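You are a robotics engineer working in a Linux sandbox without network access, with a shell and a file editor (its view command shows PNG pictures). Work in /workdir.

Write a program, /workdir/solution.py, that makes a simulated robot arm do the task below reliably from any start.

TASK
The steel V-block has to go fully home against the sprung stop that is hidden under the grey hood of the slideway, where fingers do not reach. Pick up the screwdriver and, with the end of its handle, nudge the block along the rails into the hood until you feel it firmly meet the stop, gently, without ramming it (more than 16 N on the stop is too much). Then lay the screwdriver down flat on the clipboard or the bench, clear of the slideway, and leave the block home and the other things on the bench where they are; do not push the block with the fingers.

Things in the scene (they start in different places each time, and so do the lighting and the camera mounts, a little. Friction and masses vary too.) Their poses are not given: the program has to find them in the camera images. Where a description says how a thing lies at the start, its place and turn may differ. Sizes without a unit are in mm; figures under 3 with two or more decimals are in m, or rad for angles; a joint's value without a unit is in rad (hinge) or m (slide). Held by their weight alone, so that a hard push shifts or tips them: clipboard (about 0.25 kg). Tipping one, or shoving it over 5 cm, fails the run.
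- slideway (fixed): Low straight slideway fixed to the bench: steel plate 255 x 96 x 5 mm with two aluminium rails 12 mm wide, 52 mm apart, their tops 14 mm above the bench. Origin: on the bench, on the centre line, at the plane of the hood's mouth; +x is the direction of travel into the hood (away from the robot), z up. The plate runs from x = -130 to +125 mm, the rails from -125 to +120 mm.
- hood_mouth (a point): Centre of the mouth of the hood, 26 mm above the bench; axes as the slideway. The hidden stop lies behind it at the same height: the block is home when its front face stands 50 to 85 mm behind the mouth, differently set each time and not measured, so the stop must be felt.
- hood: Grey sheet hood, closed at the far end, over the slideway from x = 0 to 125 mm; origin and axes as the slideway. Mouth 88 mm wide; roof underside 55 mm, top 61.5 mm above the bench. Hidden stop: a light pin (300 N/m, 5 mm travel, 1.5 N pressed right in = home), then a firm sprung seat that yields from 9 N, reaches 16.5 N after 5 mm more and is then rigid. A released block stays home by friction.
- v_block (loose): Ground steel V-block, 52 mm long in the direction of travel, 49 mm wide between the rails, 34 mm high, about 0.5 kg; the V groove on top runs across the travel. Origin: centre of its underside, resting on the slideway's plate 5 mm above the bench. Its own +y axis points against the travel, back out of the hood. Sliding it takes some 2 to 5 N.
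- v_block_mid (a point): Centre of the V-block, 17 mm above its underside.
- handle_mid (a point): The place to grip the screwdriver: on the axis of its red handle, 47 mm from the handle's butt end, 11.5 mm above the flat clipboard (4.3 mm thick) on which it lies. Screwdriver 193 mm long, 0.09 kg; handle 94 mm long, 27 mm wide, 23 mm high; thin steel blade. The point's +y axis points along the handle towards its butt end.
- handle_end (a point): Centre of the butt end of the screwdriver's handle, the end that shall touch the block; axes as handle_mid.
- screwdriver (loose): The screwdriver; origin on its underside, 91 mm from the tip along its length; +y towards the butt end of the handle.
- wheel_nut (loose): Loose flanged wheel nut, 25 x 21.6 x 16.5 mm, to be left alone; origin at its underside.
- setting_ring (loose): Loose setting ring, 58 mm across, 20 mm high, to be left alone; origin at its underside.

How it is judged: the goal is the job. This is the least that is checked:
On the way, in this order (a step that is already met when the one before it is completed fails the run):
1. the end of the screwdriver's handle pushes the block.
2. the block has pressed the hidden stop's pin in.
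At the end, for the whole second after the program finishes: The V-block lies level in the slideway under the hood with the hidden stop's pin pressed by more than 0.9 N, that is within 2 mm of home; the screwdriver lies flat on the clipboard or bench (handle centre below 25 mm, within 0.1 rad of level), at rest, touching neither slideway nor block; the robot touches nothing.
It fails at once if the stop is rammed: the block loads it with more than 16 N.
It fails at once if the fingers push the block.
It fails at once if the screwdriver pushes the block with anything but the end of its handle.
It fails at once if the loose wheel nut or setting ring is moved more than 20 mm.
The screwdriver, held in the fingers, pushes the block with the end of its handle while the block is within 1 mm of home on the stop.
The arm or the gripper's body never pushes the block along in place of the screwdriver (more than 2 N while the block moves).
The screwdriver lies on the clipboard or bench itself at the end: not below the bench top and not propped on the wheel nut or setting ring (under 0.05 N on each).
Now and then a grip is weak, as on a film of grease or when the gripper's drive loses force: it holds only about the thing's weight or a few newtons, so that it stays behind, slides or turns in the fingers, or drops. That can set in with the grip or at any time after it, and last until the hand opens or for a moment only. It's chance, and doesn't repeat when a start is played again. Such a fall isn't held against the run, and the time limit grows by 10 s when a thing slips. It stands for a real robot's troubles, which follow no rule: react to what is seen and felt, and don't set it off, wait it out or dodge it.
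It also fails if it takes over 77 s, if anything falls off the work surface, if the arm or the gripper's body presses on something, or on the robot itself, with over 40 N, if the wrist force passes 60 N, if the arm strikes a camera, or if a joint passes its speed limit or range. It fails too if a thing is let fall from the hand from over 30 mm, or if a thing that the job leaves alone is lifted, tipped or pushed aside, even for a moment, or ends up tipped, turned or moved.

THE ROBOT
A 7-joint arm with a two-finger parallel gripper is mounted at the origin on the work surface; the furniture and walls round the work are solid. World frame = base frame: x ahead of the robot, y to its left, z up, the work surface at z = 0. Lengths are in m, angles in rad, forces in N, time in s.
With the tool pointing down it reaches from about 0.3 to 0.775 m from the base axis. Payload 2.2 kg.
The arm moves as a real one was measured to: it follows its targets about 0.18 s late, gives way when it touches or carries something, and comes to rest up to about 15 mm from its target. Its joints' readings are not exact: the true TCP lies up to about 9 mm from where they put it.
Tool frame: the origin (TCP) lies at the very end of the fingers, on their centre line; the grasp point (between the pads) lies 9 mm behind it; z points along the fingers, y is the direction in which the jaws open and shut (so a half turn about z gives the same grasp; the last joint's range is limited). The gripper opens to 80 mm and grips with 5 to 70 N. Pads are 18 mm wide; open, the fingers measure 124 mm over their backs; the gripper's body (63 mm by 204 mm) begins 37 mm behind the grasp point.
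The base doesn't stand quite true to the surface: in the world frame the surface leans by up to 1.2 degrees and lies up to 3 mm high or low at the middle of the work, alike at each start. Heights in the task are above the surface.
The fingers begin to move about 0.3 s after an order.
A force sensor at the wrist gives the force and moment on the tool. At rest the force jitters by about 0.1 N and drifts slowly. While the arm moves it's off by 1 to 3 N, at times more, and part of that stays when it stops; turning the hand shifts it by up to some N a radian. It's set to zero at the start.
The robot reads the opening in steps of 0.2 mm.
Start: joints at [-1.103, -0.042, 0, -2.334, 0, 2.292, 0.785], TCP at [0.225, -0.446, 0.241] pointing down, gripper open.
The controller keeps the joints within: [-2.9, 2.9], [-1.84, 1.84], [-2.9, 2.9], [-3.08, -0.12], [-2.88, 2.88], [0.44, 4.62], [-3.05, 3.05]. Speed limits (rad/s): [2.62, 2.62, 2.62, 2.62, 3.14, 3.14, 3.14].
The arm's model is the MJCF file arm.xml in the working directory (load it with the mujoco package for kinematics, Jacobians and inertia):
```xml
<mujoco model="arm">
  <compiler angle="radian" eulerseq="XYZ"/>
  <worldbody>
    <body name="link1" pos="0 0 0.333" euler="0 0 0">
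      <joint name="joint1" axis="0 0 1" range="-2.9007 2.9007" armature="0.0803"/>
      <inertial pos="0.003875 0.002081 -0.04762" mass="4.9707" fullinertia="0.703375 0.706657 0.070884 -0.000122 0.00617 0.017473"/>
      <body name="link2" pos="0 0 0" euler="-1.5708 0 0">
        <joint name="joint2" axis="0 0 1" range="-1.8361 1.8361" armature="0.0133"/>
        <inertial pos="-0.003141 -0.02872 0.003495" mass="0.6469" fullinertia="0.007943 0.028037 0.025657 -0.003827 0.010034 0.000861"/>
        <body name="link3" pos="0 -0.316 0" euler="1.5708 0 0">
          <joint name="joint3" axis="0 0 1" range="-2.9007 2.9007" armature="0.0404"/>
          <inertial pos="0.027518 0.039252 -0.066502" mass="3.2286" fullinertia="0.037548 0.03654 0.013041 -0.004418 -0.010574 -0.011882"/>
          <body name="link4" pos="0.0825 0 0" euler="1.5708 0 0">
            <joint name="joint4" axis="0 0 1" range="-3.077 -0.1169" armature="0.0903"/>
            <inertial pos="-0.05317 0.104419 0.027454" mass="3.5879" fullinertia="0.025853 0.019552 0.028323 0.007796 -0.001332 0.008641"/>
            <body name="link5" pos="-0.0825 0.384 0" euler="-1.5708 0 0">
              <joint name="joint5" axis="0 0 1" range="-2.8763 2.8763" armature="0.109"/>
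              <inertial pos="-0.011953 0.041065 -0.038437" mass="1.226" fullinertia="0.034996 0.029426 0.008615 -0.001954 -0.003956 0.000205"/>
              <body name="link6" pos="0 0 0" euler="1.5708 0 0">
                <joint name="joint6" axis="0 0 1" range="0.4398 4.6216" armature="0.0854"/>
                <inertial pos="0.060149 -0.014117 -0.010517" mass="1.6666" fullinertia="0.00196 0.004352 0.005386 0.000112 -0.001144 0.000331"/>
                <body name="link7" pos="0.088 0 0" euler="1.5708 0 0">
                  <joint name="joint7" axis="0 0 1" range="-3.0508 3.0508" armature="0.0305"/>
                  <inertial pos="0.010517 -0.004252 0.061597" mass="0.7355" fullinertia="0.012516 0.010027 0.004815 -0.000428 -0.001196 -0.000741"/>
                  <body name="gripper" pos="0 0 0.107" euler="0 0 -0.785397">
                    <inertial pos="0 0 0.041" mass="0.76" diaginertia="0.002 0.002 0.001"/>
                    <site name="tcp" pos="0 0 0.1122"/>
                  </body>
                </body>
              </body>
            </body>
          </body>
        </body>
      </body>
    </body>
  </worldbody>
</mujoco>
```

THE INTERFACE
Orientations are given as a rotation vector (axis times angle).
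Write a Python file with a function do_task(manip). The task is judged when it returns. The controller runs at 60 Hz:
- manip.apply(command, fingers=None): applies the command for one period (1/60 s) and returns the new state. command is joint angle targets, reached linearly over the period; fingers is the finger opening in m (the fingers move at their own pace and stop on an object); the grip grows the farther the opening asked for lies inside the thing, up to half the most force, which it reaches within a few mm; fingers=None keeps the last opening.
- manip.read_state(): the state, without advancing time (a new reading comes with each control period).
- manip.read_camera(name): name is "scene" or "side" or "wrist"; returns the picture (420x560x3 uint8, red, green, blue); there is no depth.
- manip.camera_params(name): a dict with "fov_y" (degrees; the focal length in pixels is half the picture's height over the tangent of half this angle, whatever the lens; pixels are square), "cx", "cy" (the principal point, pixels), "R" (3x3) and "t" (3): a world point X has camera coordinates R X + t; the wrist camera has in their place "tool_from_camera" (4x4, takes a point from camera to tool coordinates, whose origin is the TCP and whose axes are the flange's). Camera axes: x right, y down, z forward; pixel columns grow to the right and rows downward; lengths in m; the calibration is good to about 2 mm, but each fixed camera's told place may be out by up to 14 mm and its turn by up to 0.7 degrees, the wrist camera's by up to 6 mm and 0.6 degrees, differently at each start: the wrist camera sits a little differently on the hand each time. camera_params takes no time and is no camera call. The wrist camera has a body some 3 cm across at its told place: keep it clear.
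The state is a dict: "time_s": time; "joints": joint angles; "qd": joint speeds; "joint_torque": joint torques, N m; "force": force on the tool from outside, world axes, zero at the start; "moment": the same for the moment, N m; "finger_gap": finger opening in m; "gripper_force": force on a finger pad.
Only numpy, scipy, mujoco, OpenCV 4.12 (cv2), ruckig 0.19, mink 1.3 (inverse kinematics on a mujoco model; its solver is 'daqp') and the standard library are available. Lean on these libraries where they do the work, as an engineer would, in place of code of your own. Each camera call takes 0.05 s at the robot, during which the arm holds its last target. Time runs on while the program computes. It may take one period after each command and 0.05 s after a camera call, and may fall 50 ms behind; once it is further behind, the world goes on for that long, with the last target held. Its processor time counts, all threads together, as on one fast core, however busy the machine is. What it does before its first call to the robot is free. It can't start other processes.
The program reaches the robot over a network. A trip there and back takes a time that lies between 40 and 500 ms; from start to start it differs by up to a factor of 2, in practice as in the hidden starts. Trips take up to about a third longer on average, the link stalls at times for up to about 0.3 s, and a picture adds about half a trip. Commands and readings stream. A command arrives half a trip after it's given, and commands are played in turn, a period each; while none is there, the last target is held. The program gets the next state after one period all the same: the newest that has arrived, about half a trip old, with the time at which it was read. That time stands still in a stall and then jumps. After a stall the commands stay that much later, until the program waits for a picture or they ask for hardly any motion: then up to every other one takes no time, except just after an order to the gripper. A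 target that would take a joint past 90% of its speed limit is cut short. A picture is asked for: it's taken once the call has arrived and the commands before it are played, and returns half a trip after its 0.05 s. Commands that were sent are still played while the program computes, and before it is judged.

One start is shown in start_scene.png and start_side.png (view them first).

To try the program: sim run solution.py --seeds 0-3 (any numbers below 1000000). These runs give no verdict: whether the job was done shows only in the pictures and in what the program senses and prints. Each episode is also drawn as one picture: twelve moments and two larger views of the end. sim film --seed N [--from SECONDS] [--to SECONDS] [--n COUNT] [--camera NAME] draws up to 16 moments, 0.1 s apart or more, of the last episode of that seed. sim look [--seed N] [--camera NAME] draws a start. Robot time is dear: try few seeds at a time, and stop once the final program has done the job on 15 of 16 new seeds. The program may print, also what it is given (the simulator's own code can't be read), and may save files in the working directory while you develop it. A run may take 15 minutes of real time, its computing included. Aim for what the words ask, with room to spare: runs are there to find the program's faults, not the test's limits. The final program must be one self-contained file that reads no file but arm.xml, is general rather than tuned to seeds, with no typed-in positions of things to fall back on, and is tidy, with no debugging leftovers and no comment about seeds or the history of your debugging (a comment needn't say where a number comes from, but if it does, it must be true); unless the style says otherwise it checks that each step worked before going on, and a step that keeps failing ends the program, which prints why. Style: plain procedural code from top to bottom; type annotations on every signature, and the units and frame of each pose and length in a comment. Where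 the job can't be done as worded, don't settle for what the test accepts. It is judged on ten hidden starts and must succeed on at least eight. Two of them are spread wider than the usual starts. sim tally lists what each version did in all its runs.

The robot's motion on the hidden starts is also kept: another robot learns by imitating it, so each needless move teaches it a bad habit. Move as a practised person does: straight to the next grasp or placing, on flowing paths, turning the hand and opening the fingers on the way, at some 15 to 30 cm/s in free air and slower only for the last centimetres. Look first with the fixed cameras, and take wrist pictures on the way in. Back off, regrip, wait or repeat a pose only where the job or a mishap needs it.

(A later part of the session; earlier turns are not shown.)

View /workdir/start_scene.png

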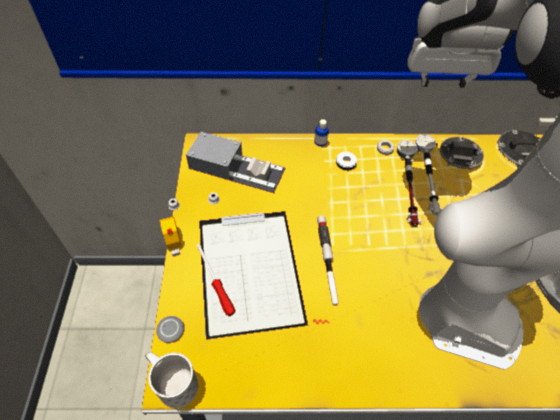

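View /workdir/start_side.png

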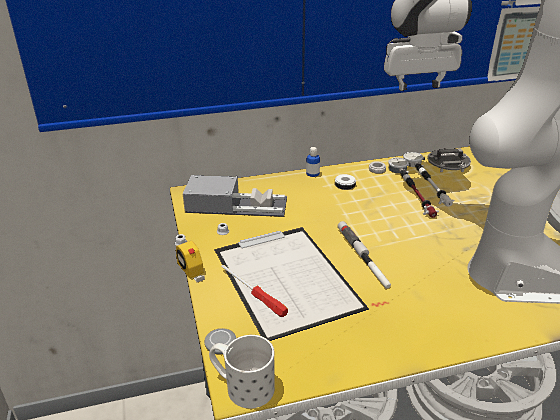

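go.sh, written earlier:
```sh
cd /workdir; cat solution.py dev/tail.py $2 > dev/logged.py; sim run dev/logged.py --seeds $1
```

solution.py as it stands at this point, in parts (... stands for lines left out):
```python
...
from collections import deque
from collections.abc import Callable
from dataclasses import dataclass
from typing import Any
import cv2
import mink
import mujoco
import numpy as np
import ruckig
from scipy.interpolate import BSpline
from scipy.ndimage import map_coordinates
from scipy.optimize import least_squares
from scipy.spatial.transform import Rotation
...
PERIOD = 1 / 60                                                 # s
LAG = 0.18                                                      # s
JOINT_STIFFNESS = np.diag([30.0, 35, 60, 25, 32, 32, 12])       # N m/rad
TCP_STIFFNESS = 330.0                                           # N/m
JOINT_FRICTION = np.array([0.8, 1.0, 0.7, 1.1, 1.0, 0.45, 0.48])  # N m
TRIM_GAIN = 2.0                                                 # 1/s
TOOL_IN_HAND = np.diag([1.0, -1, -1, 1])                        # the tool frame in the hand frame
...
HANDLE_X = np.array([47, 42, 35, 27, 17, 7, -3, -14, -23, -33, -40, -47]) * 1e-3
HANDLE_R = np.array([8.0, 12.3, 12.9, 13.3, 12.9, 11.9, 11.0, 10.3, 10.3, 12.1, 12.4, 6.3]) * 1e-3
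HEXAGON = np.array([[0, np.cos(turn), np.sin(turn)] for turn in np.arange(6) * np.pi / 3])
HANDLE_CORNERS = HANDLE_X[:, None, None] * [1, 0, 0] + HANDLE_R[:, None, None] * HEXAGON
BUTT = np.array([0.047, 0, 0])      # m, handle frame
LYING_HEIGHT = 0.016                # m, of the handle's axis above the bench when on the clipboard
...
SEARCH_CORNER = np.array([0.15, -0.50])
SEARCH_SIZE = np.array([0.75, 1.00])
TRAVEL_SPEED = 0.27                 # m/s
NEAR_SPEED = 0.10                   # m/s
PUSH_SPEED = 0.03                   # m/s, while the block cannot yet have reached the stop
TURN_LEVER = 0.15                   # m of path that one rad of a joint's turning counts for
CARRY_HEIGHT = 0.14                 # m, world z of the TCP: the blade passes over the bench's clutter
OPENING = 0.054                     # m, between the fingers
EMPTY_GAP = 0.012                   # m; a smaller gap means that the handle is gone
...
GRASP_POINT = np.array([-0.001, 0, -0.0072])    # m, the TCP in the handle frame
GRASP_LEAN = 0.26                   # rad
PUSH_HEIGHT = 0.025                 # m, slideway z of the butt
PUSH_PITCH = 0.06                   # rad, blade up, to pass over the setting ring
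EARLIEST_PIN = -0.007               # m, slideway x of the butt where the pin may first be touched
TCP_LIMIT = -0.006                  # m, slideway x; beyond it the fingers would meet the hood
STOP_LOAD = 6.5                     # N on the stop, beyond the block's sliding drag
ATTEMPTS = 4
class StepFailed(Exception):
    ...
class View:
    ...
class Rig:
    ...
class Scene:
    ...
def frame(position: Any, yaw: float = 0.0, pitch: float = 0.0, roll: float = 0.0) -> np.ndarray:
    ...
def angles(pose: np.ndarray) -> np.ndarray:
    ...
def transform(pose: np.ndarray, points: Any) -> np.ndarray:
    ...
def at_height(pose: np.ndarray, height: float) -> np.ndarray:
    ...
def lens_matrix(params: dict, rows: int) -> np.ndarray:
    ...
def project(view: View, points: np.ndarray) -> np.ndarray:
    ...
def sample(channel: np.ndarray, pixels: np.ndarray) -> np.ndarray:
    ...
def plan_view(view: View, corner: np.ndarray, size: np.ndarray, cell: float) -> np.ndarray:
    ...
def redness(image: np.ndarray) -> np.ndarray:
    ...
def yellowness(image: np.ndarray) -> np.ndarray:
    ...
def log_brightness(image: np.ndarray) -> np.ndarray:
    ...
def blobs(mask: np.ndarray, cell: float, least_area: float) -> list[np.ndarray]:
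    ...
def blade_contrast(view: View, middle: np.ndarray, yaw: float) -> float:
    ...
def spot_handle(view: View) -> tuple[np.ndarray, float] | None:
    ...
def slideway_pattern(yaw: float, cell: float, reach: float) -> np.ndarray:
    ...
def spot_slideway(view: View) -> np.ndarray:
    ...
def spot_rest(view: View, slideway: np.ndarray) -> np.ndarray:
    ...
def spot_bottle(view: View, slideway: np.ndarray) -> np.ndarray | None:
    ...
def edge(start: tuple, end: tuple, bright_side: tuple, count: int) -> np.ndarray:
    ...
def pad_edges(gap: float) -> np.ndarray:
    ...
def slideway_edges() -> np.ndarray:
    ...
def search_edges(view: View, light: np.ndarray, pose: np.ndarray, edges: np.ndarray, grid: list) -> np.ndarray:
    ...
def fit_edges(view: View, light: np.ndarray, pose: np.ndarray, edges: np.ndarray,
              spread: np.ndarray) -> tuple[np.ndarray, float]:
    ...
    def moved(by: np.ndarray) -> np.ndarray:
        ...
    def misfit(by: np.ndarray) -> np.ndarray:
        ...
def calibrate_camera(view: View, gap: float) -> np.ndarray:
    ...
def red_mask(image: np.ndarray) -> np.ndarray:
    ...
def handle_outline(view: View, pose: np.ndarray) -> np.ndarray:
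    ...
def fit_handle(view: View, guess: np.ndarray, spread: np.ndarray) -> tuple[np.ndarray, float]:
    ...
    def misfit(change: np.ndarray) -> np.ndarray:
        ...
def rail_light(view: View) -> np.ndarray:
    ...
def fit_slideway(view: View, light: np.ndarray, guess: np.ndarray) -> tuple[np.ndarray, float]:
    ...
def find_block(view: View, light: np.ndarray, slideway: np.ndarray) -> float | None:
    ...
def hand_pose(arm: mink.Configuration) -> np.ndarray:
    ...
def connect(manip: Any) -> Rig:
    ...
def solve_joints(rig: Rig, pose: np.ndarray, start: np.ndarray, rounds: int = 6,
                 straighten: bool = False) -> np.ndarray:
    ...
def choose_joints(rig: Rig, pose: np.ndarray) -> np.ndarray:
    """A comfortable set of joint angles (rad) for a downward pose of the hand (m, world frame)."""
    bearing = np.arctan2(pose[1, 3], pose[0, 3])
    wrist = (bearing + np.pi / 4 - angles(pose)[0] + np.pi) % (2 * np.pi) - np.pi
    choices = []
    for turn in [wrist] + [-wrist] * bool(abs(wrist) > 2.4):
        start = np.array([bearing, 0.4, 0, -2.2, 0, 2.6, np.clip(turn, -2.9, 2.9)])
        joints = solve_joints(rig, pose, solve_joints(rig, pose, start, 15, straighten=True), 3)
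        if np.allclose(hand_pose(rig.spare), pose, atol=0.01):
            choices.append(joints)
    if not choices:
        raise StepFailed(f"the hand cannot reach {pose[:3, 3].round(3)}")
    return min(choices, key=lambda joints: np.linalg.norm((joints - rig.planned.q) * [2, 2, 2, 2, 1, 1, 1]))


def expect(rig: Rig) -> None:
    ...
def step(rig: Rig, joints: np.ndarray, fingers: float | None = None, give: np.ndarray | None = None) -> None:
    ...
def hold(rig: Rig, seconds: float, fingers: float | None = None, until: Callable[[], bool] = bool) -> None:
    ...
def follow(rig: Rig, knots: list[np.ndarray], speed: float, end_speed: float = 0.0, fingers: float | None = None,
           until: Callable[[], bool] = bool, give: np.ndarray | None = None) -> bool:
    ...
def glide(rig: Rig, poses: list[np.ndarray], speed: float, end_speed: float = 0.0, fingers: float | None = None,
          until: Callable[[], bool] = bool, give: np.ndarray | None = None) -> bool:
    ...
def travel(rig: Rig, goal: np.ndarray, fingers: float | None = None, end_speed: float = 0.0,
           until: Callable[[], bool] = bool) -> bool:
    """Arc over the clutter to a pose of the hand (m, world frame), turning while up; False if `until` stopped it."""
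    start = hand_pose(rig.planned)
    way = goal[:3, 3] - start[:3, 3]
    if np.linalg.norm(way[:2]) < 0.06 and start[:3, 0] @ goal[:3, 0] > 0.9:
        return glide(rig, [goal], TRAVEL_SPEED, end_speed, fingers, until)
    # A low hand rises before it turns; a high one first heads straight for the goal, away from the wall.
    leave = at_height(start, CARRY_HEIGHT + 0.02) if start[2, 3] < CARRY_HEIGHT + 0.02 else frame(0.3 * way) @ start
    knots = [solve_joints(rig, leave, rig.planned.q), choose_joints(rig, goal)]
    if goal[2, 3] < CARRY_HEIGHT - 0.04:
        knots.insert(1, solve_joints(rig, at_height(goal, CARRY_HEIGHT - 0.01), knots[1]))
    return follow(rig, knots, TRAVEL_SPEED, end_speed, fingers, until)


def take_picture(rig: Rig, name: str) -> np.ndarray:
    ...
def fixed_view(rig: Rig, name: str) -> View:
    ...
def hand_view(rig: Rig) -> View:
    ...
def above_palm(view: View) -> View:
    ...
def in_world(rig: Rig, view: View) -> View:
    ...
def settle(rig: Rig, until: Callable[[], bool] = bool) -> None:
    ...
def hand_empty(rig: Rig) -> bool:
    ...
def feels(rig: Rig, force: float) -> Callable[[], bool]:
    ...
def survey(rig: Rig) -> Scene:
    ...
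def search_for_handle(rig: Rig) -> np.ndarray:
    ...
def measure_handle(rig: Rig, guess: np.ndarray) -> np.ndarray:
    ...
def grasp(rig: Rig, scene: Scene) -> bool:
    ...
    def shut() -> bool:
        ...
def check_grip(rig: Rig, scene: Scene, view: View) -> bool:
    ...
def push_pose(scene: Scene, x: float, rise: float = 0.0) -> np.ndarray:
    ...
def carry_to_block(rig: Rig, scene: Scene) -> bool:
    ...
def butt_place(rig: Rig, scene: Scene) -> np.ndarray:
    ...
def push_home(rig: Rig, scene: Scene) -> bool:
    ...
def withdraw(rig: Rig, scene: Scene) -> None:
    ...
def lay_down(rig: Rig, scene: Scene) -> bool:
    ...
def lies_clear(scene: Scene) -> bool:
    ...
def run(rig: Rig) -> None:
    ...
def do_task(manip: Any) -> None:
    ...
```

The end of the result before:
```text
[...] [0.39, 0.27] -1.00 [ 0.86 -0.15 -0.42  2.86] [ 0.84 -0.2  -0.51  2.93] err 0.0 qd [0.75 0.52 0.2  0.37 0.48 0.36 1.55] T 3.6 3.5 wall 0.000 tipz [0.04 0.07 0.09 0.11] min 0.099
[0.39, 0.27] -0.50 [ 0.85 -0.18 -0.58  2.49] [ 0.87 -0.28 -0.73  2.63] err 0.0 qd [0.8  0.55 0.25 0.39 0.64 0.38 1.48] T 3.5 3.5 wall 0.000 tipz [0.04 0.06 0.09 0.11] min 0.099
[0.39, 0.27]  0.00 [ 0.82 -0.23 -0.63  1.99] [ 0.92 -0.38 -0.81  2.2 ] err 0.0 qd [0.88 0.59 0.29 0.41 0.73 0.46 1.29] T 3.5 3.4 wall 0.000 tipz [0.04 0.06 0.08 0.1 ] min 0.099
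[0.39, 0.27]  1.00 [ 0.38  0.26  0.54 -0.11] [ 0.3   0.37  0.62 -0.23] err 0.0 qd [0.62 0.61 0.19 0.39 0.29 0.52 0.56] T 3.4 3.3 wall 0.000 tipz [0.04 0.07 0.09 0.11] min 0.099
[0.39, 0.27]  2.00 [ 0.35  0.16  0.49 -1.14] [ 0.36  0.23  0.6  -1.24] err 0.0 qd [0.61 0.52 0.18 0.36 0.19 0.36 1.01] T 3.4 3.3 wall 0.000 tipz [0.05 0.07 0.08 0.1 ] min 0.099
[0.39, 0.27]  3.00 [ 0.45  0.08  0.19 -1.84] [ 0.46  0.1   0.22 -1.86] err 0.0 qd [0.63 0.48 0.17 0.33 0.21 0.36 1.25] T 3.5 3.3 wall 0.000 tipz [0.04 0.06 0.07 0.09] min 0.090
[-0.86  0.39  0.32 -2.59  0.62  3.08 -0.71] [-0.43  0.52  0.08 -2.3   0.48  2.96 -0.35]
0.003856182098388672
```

```bash
cd /workdir; python - <<'E'
s=open('solution.py').read()
s=s.replace("key=lambda joints: np.linalg.norm((joints - rig.planned.q) * [2, 2, 2, 2, 1, 1, 1]))","key=lambda joints: np.hypot(joints[2], joints[4]) + 0.1 * abs(joints - rig.planned.q).max())")
a=s.index("    leave = at_height");b=s.index("    return follow(rig, knots, TRAVEL")
s=s[:a]+'''    if start[2, 3] > CARRY_HEIGHT:
        leaving = [frame(0.3 * way) @ start]
    else:
        leaving = [at_height(start, height) for height in (0.1, CARRY_HEIGHT + 0.01) if height > start[2, 3] + 0.01]
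    knots = [solve_joints(rig, pose, rig.planned.q) for pose in leaving]
    arrival = choose_joints(rig, goal)
    if goal[2, 3] < CARRY_HEIGHT - 0.04:
        knots.append(solve_joints(rig, at_height(goal, CARRY_HEIGHT - 0.015), arrival))
    knots.append(arrival)
'''+s[b:]
open('solution.py','w').write(s)
E
python dev/ik.py | cut -c1-14,15-42,73-200 | awk 'NR<14||NR>39'; bash dev/go.sh 0
```

```text
[0.39, 0.0] -2.70 [ 0.08 -0.03 -0.14 -2.63r 0.0 qd [0.77 0.8  0.24 0.31 0.57 0.65 1.73] T 3.0 2.7 wall 0.000 tipz [0.08 0.1  0.12 0.13] min 0.099
[0.39, 0.0] -2.50 [ 0.11 -0.04 -0.2  -2.75r 0.0 qd [0.76 0.81 0.25 0.32 0.65 0.66 1.73] T 3.0 2.7 wall 0.000 tipz [0.08 0.1  0.12 0.13] min 0.099
[0.39, 0.0] -2.30 [ 0.14 -0.04 -0.27 -2.88r 0.0 qd [0.74 0.82 0.26 0.33 0.75 0.66 1.74] T 3.1 2.8 wall 0.000 tipz [0.07 0.1  0.12 0.13] min 0.099
[0.39, 0.0] -2.10 [-0.41  0.51 -0.41 -2.95r 0.0 qd [1.37 0.95 1.54 0.34 1.04 0.46 1.76] T 3.1 2.9 wall 0.000 tipz [0.06 0.09 0.11 0.13] min 0.100
[0.39, 0.0] -1.90 [ 1.44 -1.28 -0.12  2.95r 0.0 qd [1.51 0.53 1.63 0.34 0.7  0.62 1.78] T 2.8 3.6 wall 0.000 tipz [0.1  0.11 0.12 0.12] min 0.099
[0.39, 0.0] -1.70 [ 1.35 -1.22 -0.38  2.95r 0.0 qd [1.59 1.38 1.19 0.36 1.45 1.09 1.75] T 2.7 3.5 wall 0.000 tipz [0.1  0.12 0.14 0.16] min 0.099
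[0.39, 0.0] -1.50 [ 0.12 -0.02 -0.57  2.9 r 0.0 qd [0.72 1.01 0.74 0.38 0.61 0.85 1.78] T 2.6 3.4 wall 0.000 tipz [0.1  0.13 0.14 0.16] min 0.099
[0.39, 0.0] -1.00 [-0.02  0.05 -0.77  2.54r 0.0 qd [0.8  1.04 0.84 0.43 0.94 0.8  1.75] T 2.5 3.3 wall 0.000 tipz [0.05 0.12 0.14 0.15] min 0.099
[0.39, 0.0] -0.50 [-0.27  0.18 -0.89  2.08r 0.0 qd [0.5  0.63 0.18 0.48 1.53 0.44 1.72] T 2.5 3.3 wall 0.000 tipz [0.1  0.12 0.14 0.15] min 0.100
[0.39, 0.0]  0.00 [-0.    0.   -0.    0.79r 0.0 qd [0.86 1.12 0.27 0.45 0.58 1.04 1.45] T 2.4 2.5 wall 0.000 tipz [0.09 0.12 0.13 0.14] min 0.100
[0.39, 0.0]  1.00 [ 0.02 -0.05  0.77 -0.97r 0.0 qd [0.99 0.8  0.28 0.38 1.4  0.39 1.47] T 2.5 2.5 wall 0.000 tipz [0.1  0.13 0.14 0.14] min 0.099
[0.39, 0.0]  2.00 [-0.16  0.05  0.38 -1.65r 0.0 qd [0.76 0.85 0.21 0.33 0.4  0.66 1.63] T 2.5 2.5 wall 0.000 tipz [0.09 0.11 0.13 0.14] min 0.099
[0.39, 0.0]  3.00 [-0.03  0.01  0.04 -2.27r 0.0 qd [0.77 0.78 0.23 0.3  0.48 0.65 1.7 ] T 2.8 2.5 wall 0.000 tipz [0.08 0.1  0.12 0.13] min 0.099
[0.39, 0.27] -2.70 [ 0.57  0.02  0.04 -2.2rr 0.0 qd [0.72 0.65 0.17 0.33 0.29 0.5  1.36] T 3.6 3.5 wall 0.000 tipz [0.07 0.1  0.11 0.12] min 0.099
[0.39, 0.27] -2.50 [ 0.61 -0.   -0.01 -2.3rr 0.0 qd [0.74 0.65 0.17 0.33 0.31 0.5  1.4 ] T 3.6 3.5 wall 0.000 tipz [0.07 0.1  0.11 0.12] min 0.099
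[0.39, 0.27] -2.30 [ 0.66 -0.03 -0.06 -2.5rr 0.0 qd [0.77 0.65 0.16 0.33 0.33 0.51 1.43] T 3.7 3.5 wall 0.000 tipz [0.07 0.09 0.11 0.12] min 0.099
[0.39, 0.27] -2.10 [ 0.7  -0.05 -0.11 -2.6rr 0.0 qd [0.79 0.66 0.16 0.34 0.35 0.51 1.46] T 3.7 3.5 wall 0.000 tipz [0.07 0.09 0.11 0.12] min 0.099
[0.39, 0.27] -1.90 [ 0.74 -0.07 -0.16 -2.8rr 0.0 qd [0.81 0.67 0.17 0.34 0.37 0.52 1.49] T 3.8 3.5 wall 0.000 tipz [0.07 0.09 0.11 0.12] min 0.099
[0.39, 0.27] -1.70 [ 0.77 -0.08 -0.22 -2.9rr 0.0 qd [0.94 0.68 0.37 0.35 0.41 0.53 1.52] T 3.8 3.5 wall 0.000 tipz [0.07 0.1  0.11 0.13] min 0.099
[0.39, 0.27] -1.50 [ 0.33  0.37 -0.45 -2.9rr 0.0 qd [1.29 0.62 0.98 0.36 0.57 0.46 1.48] T 3.8 3.5 wall 0.000 tipz [0.07 0.1  0.11 0.12] min 0.099
[0.39, 0.27] -1.00 [ 0.86 -0.15 -0.42  2.8rr 0.0 qd [0.75 0.74 0.2  0.37 0.49 0.56 1.56] T 3.6 3.7 wall 0.000 tipz [0.09 0.11 0.13 0.15] min 0.099
[0.39, 0.27] -0.50 [ 0.85 -0.18 -0.58  2.4rr 0.0 qd [0.79 0.81 0.26 0.39 0.67 0.59 1.5 ] T 3.5 3.6 wall 0.000 tipz [0.08 0.11 0.13 0.14] min 0.099
[0.39, 0.27]  0.00 [ 0.82 -0.23 -0.63  1.9rr 0.0 qd [0.86 0.87 0.4  0.41 0.79 0.66 1.32] T 3.5 3.5 wall 0.000 tipz [0.08 0.11 0.12 0.14] min 0.099
[0.39, 0.27]  1.00 [ 0.38  0.26  0.54 -0.1rr 0.0 qd [0.63 0.9  0.35 0.39 0.42 0.72 0.56] T 3.4 3.5 wall 0.000 tipz [0.08 0.11 0.13 0.14] min 0.099
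[0.39, 0.27]  2.00 [ 0.35  0.16  0.49 -1.1rr 0.0 qd [0.62 0.77 0.18 0.36 0.29 0.57 1.01] T 3.4 3.5 wall 0.000 tipz [0.09 0.11 0.12 0.13] min 0.099
[0.39, 0.27]  3.00 [ 0.45  0.08  0.19 -1.8rr 0.0 qd [0.64 0.66 0.17 0.33 0.22 0.52 1.25] T 3.5 3.5 wall 0.000 tipz [0.08 0.1  0.11 0.13] min 0.099
[-0.86  0.39  0.32 -2.59  0.62  3.08 -0.7148  2.96 -0.35]
0.003735780715942383
seed 0: ran (50.03 s, 0.72 s of it while the program computed)
  peaks (forces smoothed over 0.04 s; joint_speed as a share of its limit): {'wrist_N': 26.81, 'joint_speed': 0.41}
  printed:
      0.0-  0.6 survey: Scene(handle=array([ trip 0.16 bottle [-0.245 -0.103  0.052] slide [ 660. -140.    0.] [0.4 0.  0. ] h [464.7 246.4  16. ] [-0.498  0.     0.   ]
      4.8-  4.8 fit_handle: [481.2 249.7  14.6] [-0.498 -0.009  0.001] 0.959
      4.8-  7.0 grasp: True gap 24.8 F 35
     10.2- 10.2 fit_handle: [-1.4  0.1  7.7] [0.016 0.305 0.007] 0.975
     10.2- 10.2 check_grip: True gap 24.8 F 35
     10.2- 10.2 fit_slideway: [ 678.6 -138.8  -11. ] [0.421 0.036 0.055] 0.500
     10.2- 10.2 find_block: -0.077
     12.4- 12.4 fit_handle: [-6.2 -0.2  6.2] [ 0.021  0.085 -0.003] 0.945
     12.4- 12.4 check_grip: False gap 24.8 F 38
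    push ended with the butt -86 mm past the mouth: 10.6 N, 4.0 N of it drag
     10.2- 12.4 push_home: False
     12.4- 13.1 withdraw: None
     13.1- 16.7 lay_down: True
     18.1- 18.1 fit_handle: [515.6  99.5  15.2] [ 0.401  0.013 -0.   ] 0.968
    gripping again: the block is not home yet
     18.1- 20.5 grasp: True gap 24.8 F 35
     23.1- 23.1 fit_handle: [ 1.1  0.2 11.3] [-0.021  0.27   0.002] 0.973
     23.1- 23.1 check_grip: True gap 24.8 F 35
     23.1- 23.1 fit_slideway: [ 679.8 -144.4    2. ] [ 0.419  0.005 -0.043] 0.756
     25.6- 25.6 fit_handle: [ 1.4  0.2 11.6] [-0.023  0.292  0.003] 0.973
     25.6- 25.6 check_grip: True gap 24.8 F 47
    push ended with the butt -85 mm past the mouth: 10.7 N, 4.0 N of it drag
     23.1- 25.6 push_home: False
     25.6- 26.4 withdraw: None
     26.4- 29.6 lay_down: True
     31.5- 31.5 fit_handle: [505.9 102.7  18.5] [0.448 0.014 0.001] 0.954
    gripping again: the block is not home yet
     31.5- 33.9 grasp: True gap 24.8 F 36
     36.6- 36.6 fit_handle: [ 3.9  0.1 10.7] [-0.033  0.271 -0.013] 0.972
     36.6- 36.6 check_grip: True gap 24.8 F 35
     36.6- 36.6 fit_slideway: [ 680.4 -143.9    5.6] [ 0.417  0.004 -0.038] 0.707
     39.1- 39.1 fit_handle: [ 3.   0.  10.3] [-0.029  0.249  0.005] 0.973
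     39.1- 39.1 check_grip: True gap 24.8 F 35
     40.6- 40.6 fit_handle: [ 2.3  0.  10.4] [-0.029  0.233 -0.   ] 0.971
     40.6- 40.6 check_grip: True gap 24.8 F 35
     43.2- 43.2 fit_handle: [-1.5  0.1 10.2] [-0.028  0.2    0.002] 0.953
     43.2- 43.2 check_grip: True gap 24.8 F 35
    push ended with the butt -7 mm past the mouth: 10.8 N, 4.2 N of it drag
     36.6- 43.2 push_home: True
     43.2- 44.0 withdraw: None
     44.0- 47.0 lay_down: True
     48.5- 48.5 fit_handle: [512.8 101.3  16. ] [0.42  0.028 0.   ] 0.960
    the block is home and the screwdriver is laid down
    log 873641
seed 0 drawn, picture: /workdir/pics/film_15_0.png
1 run
```

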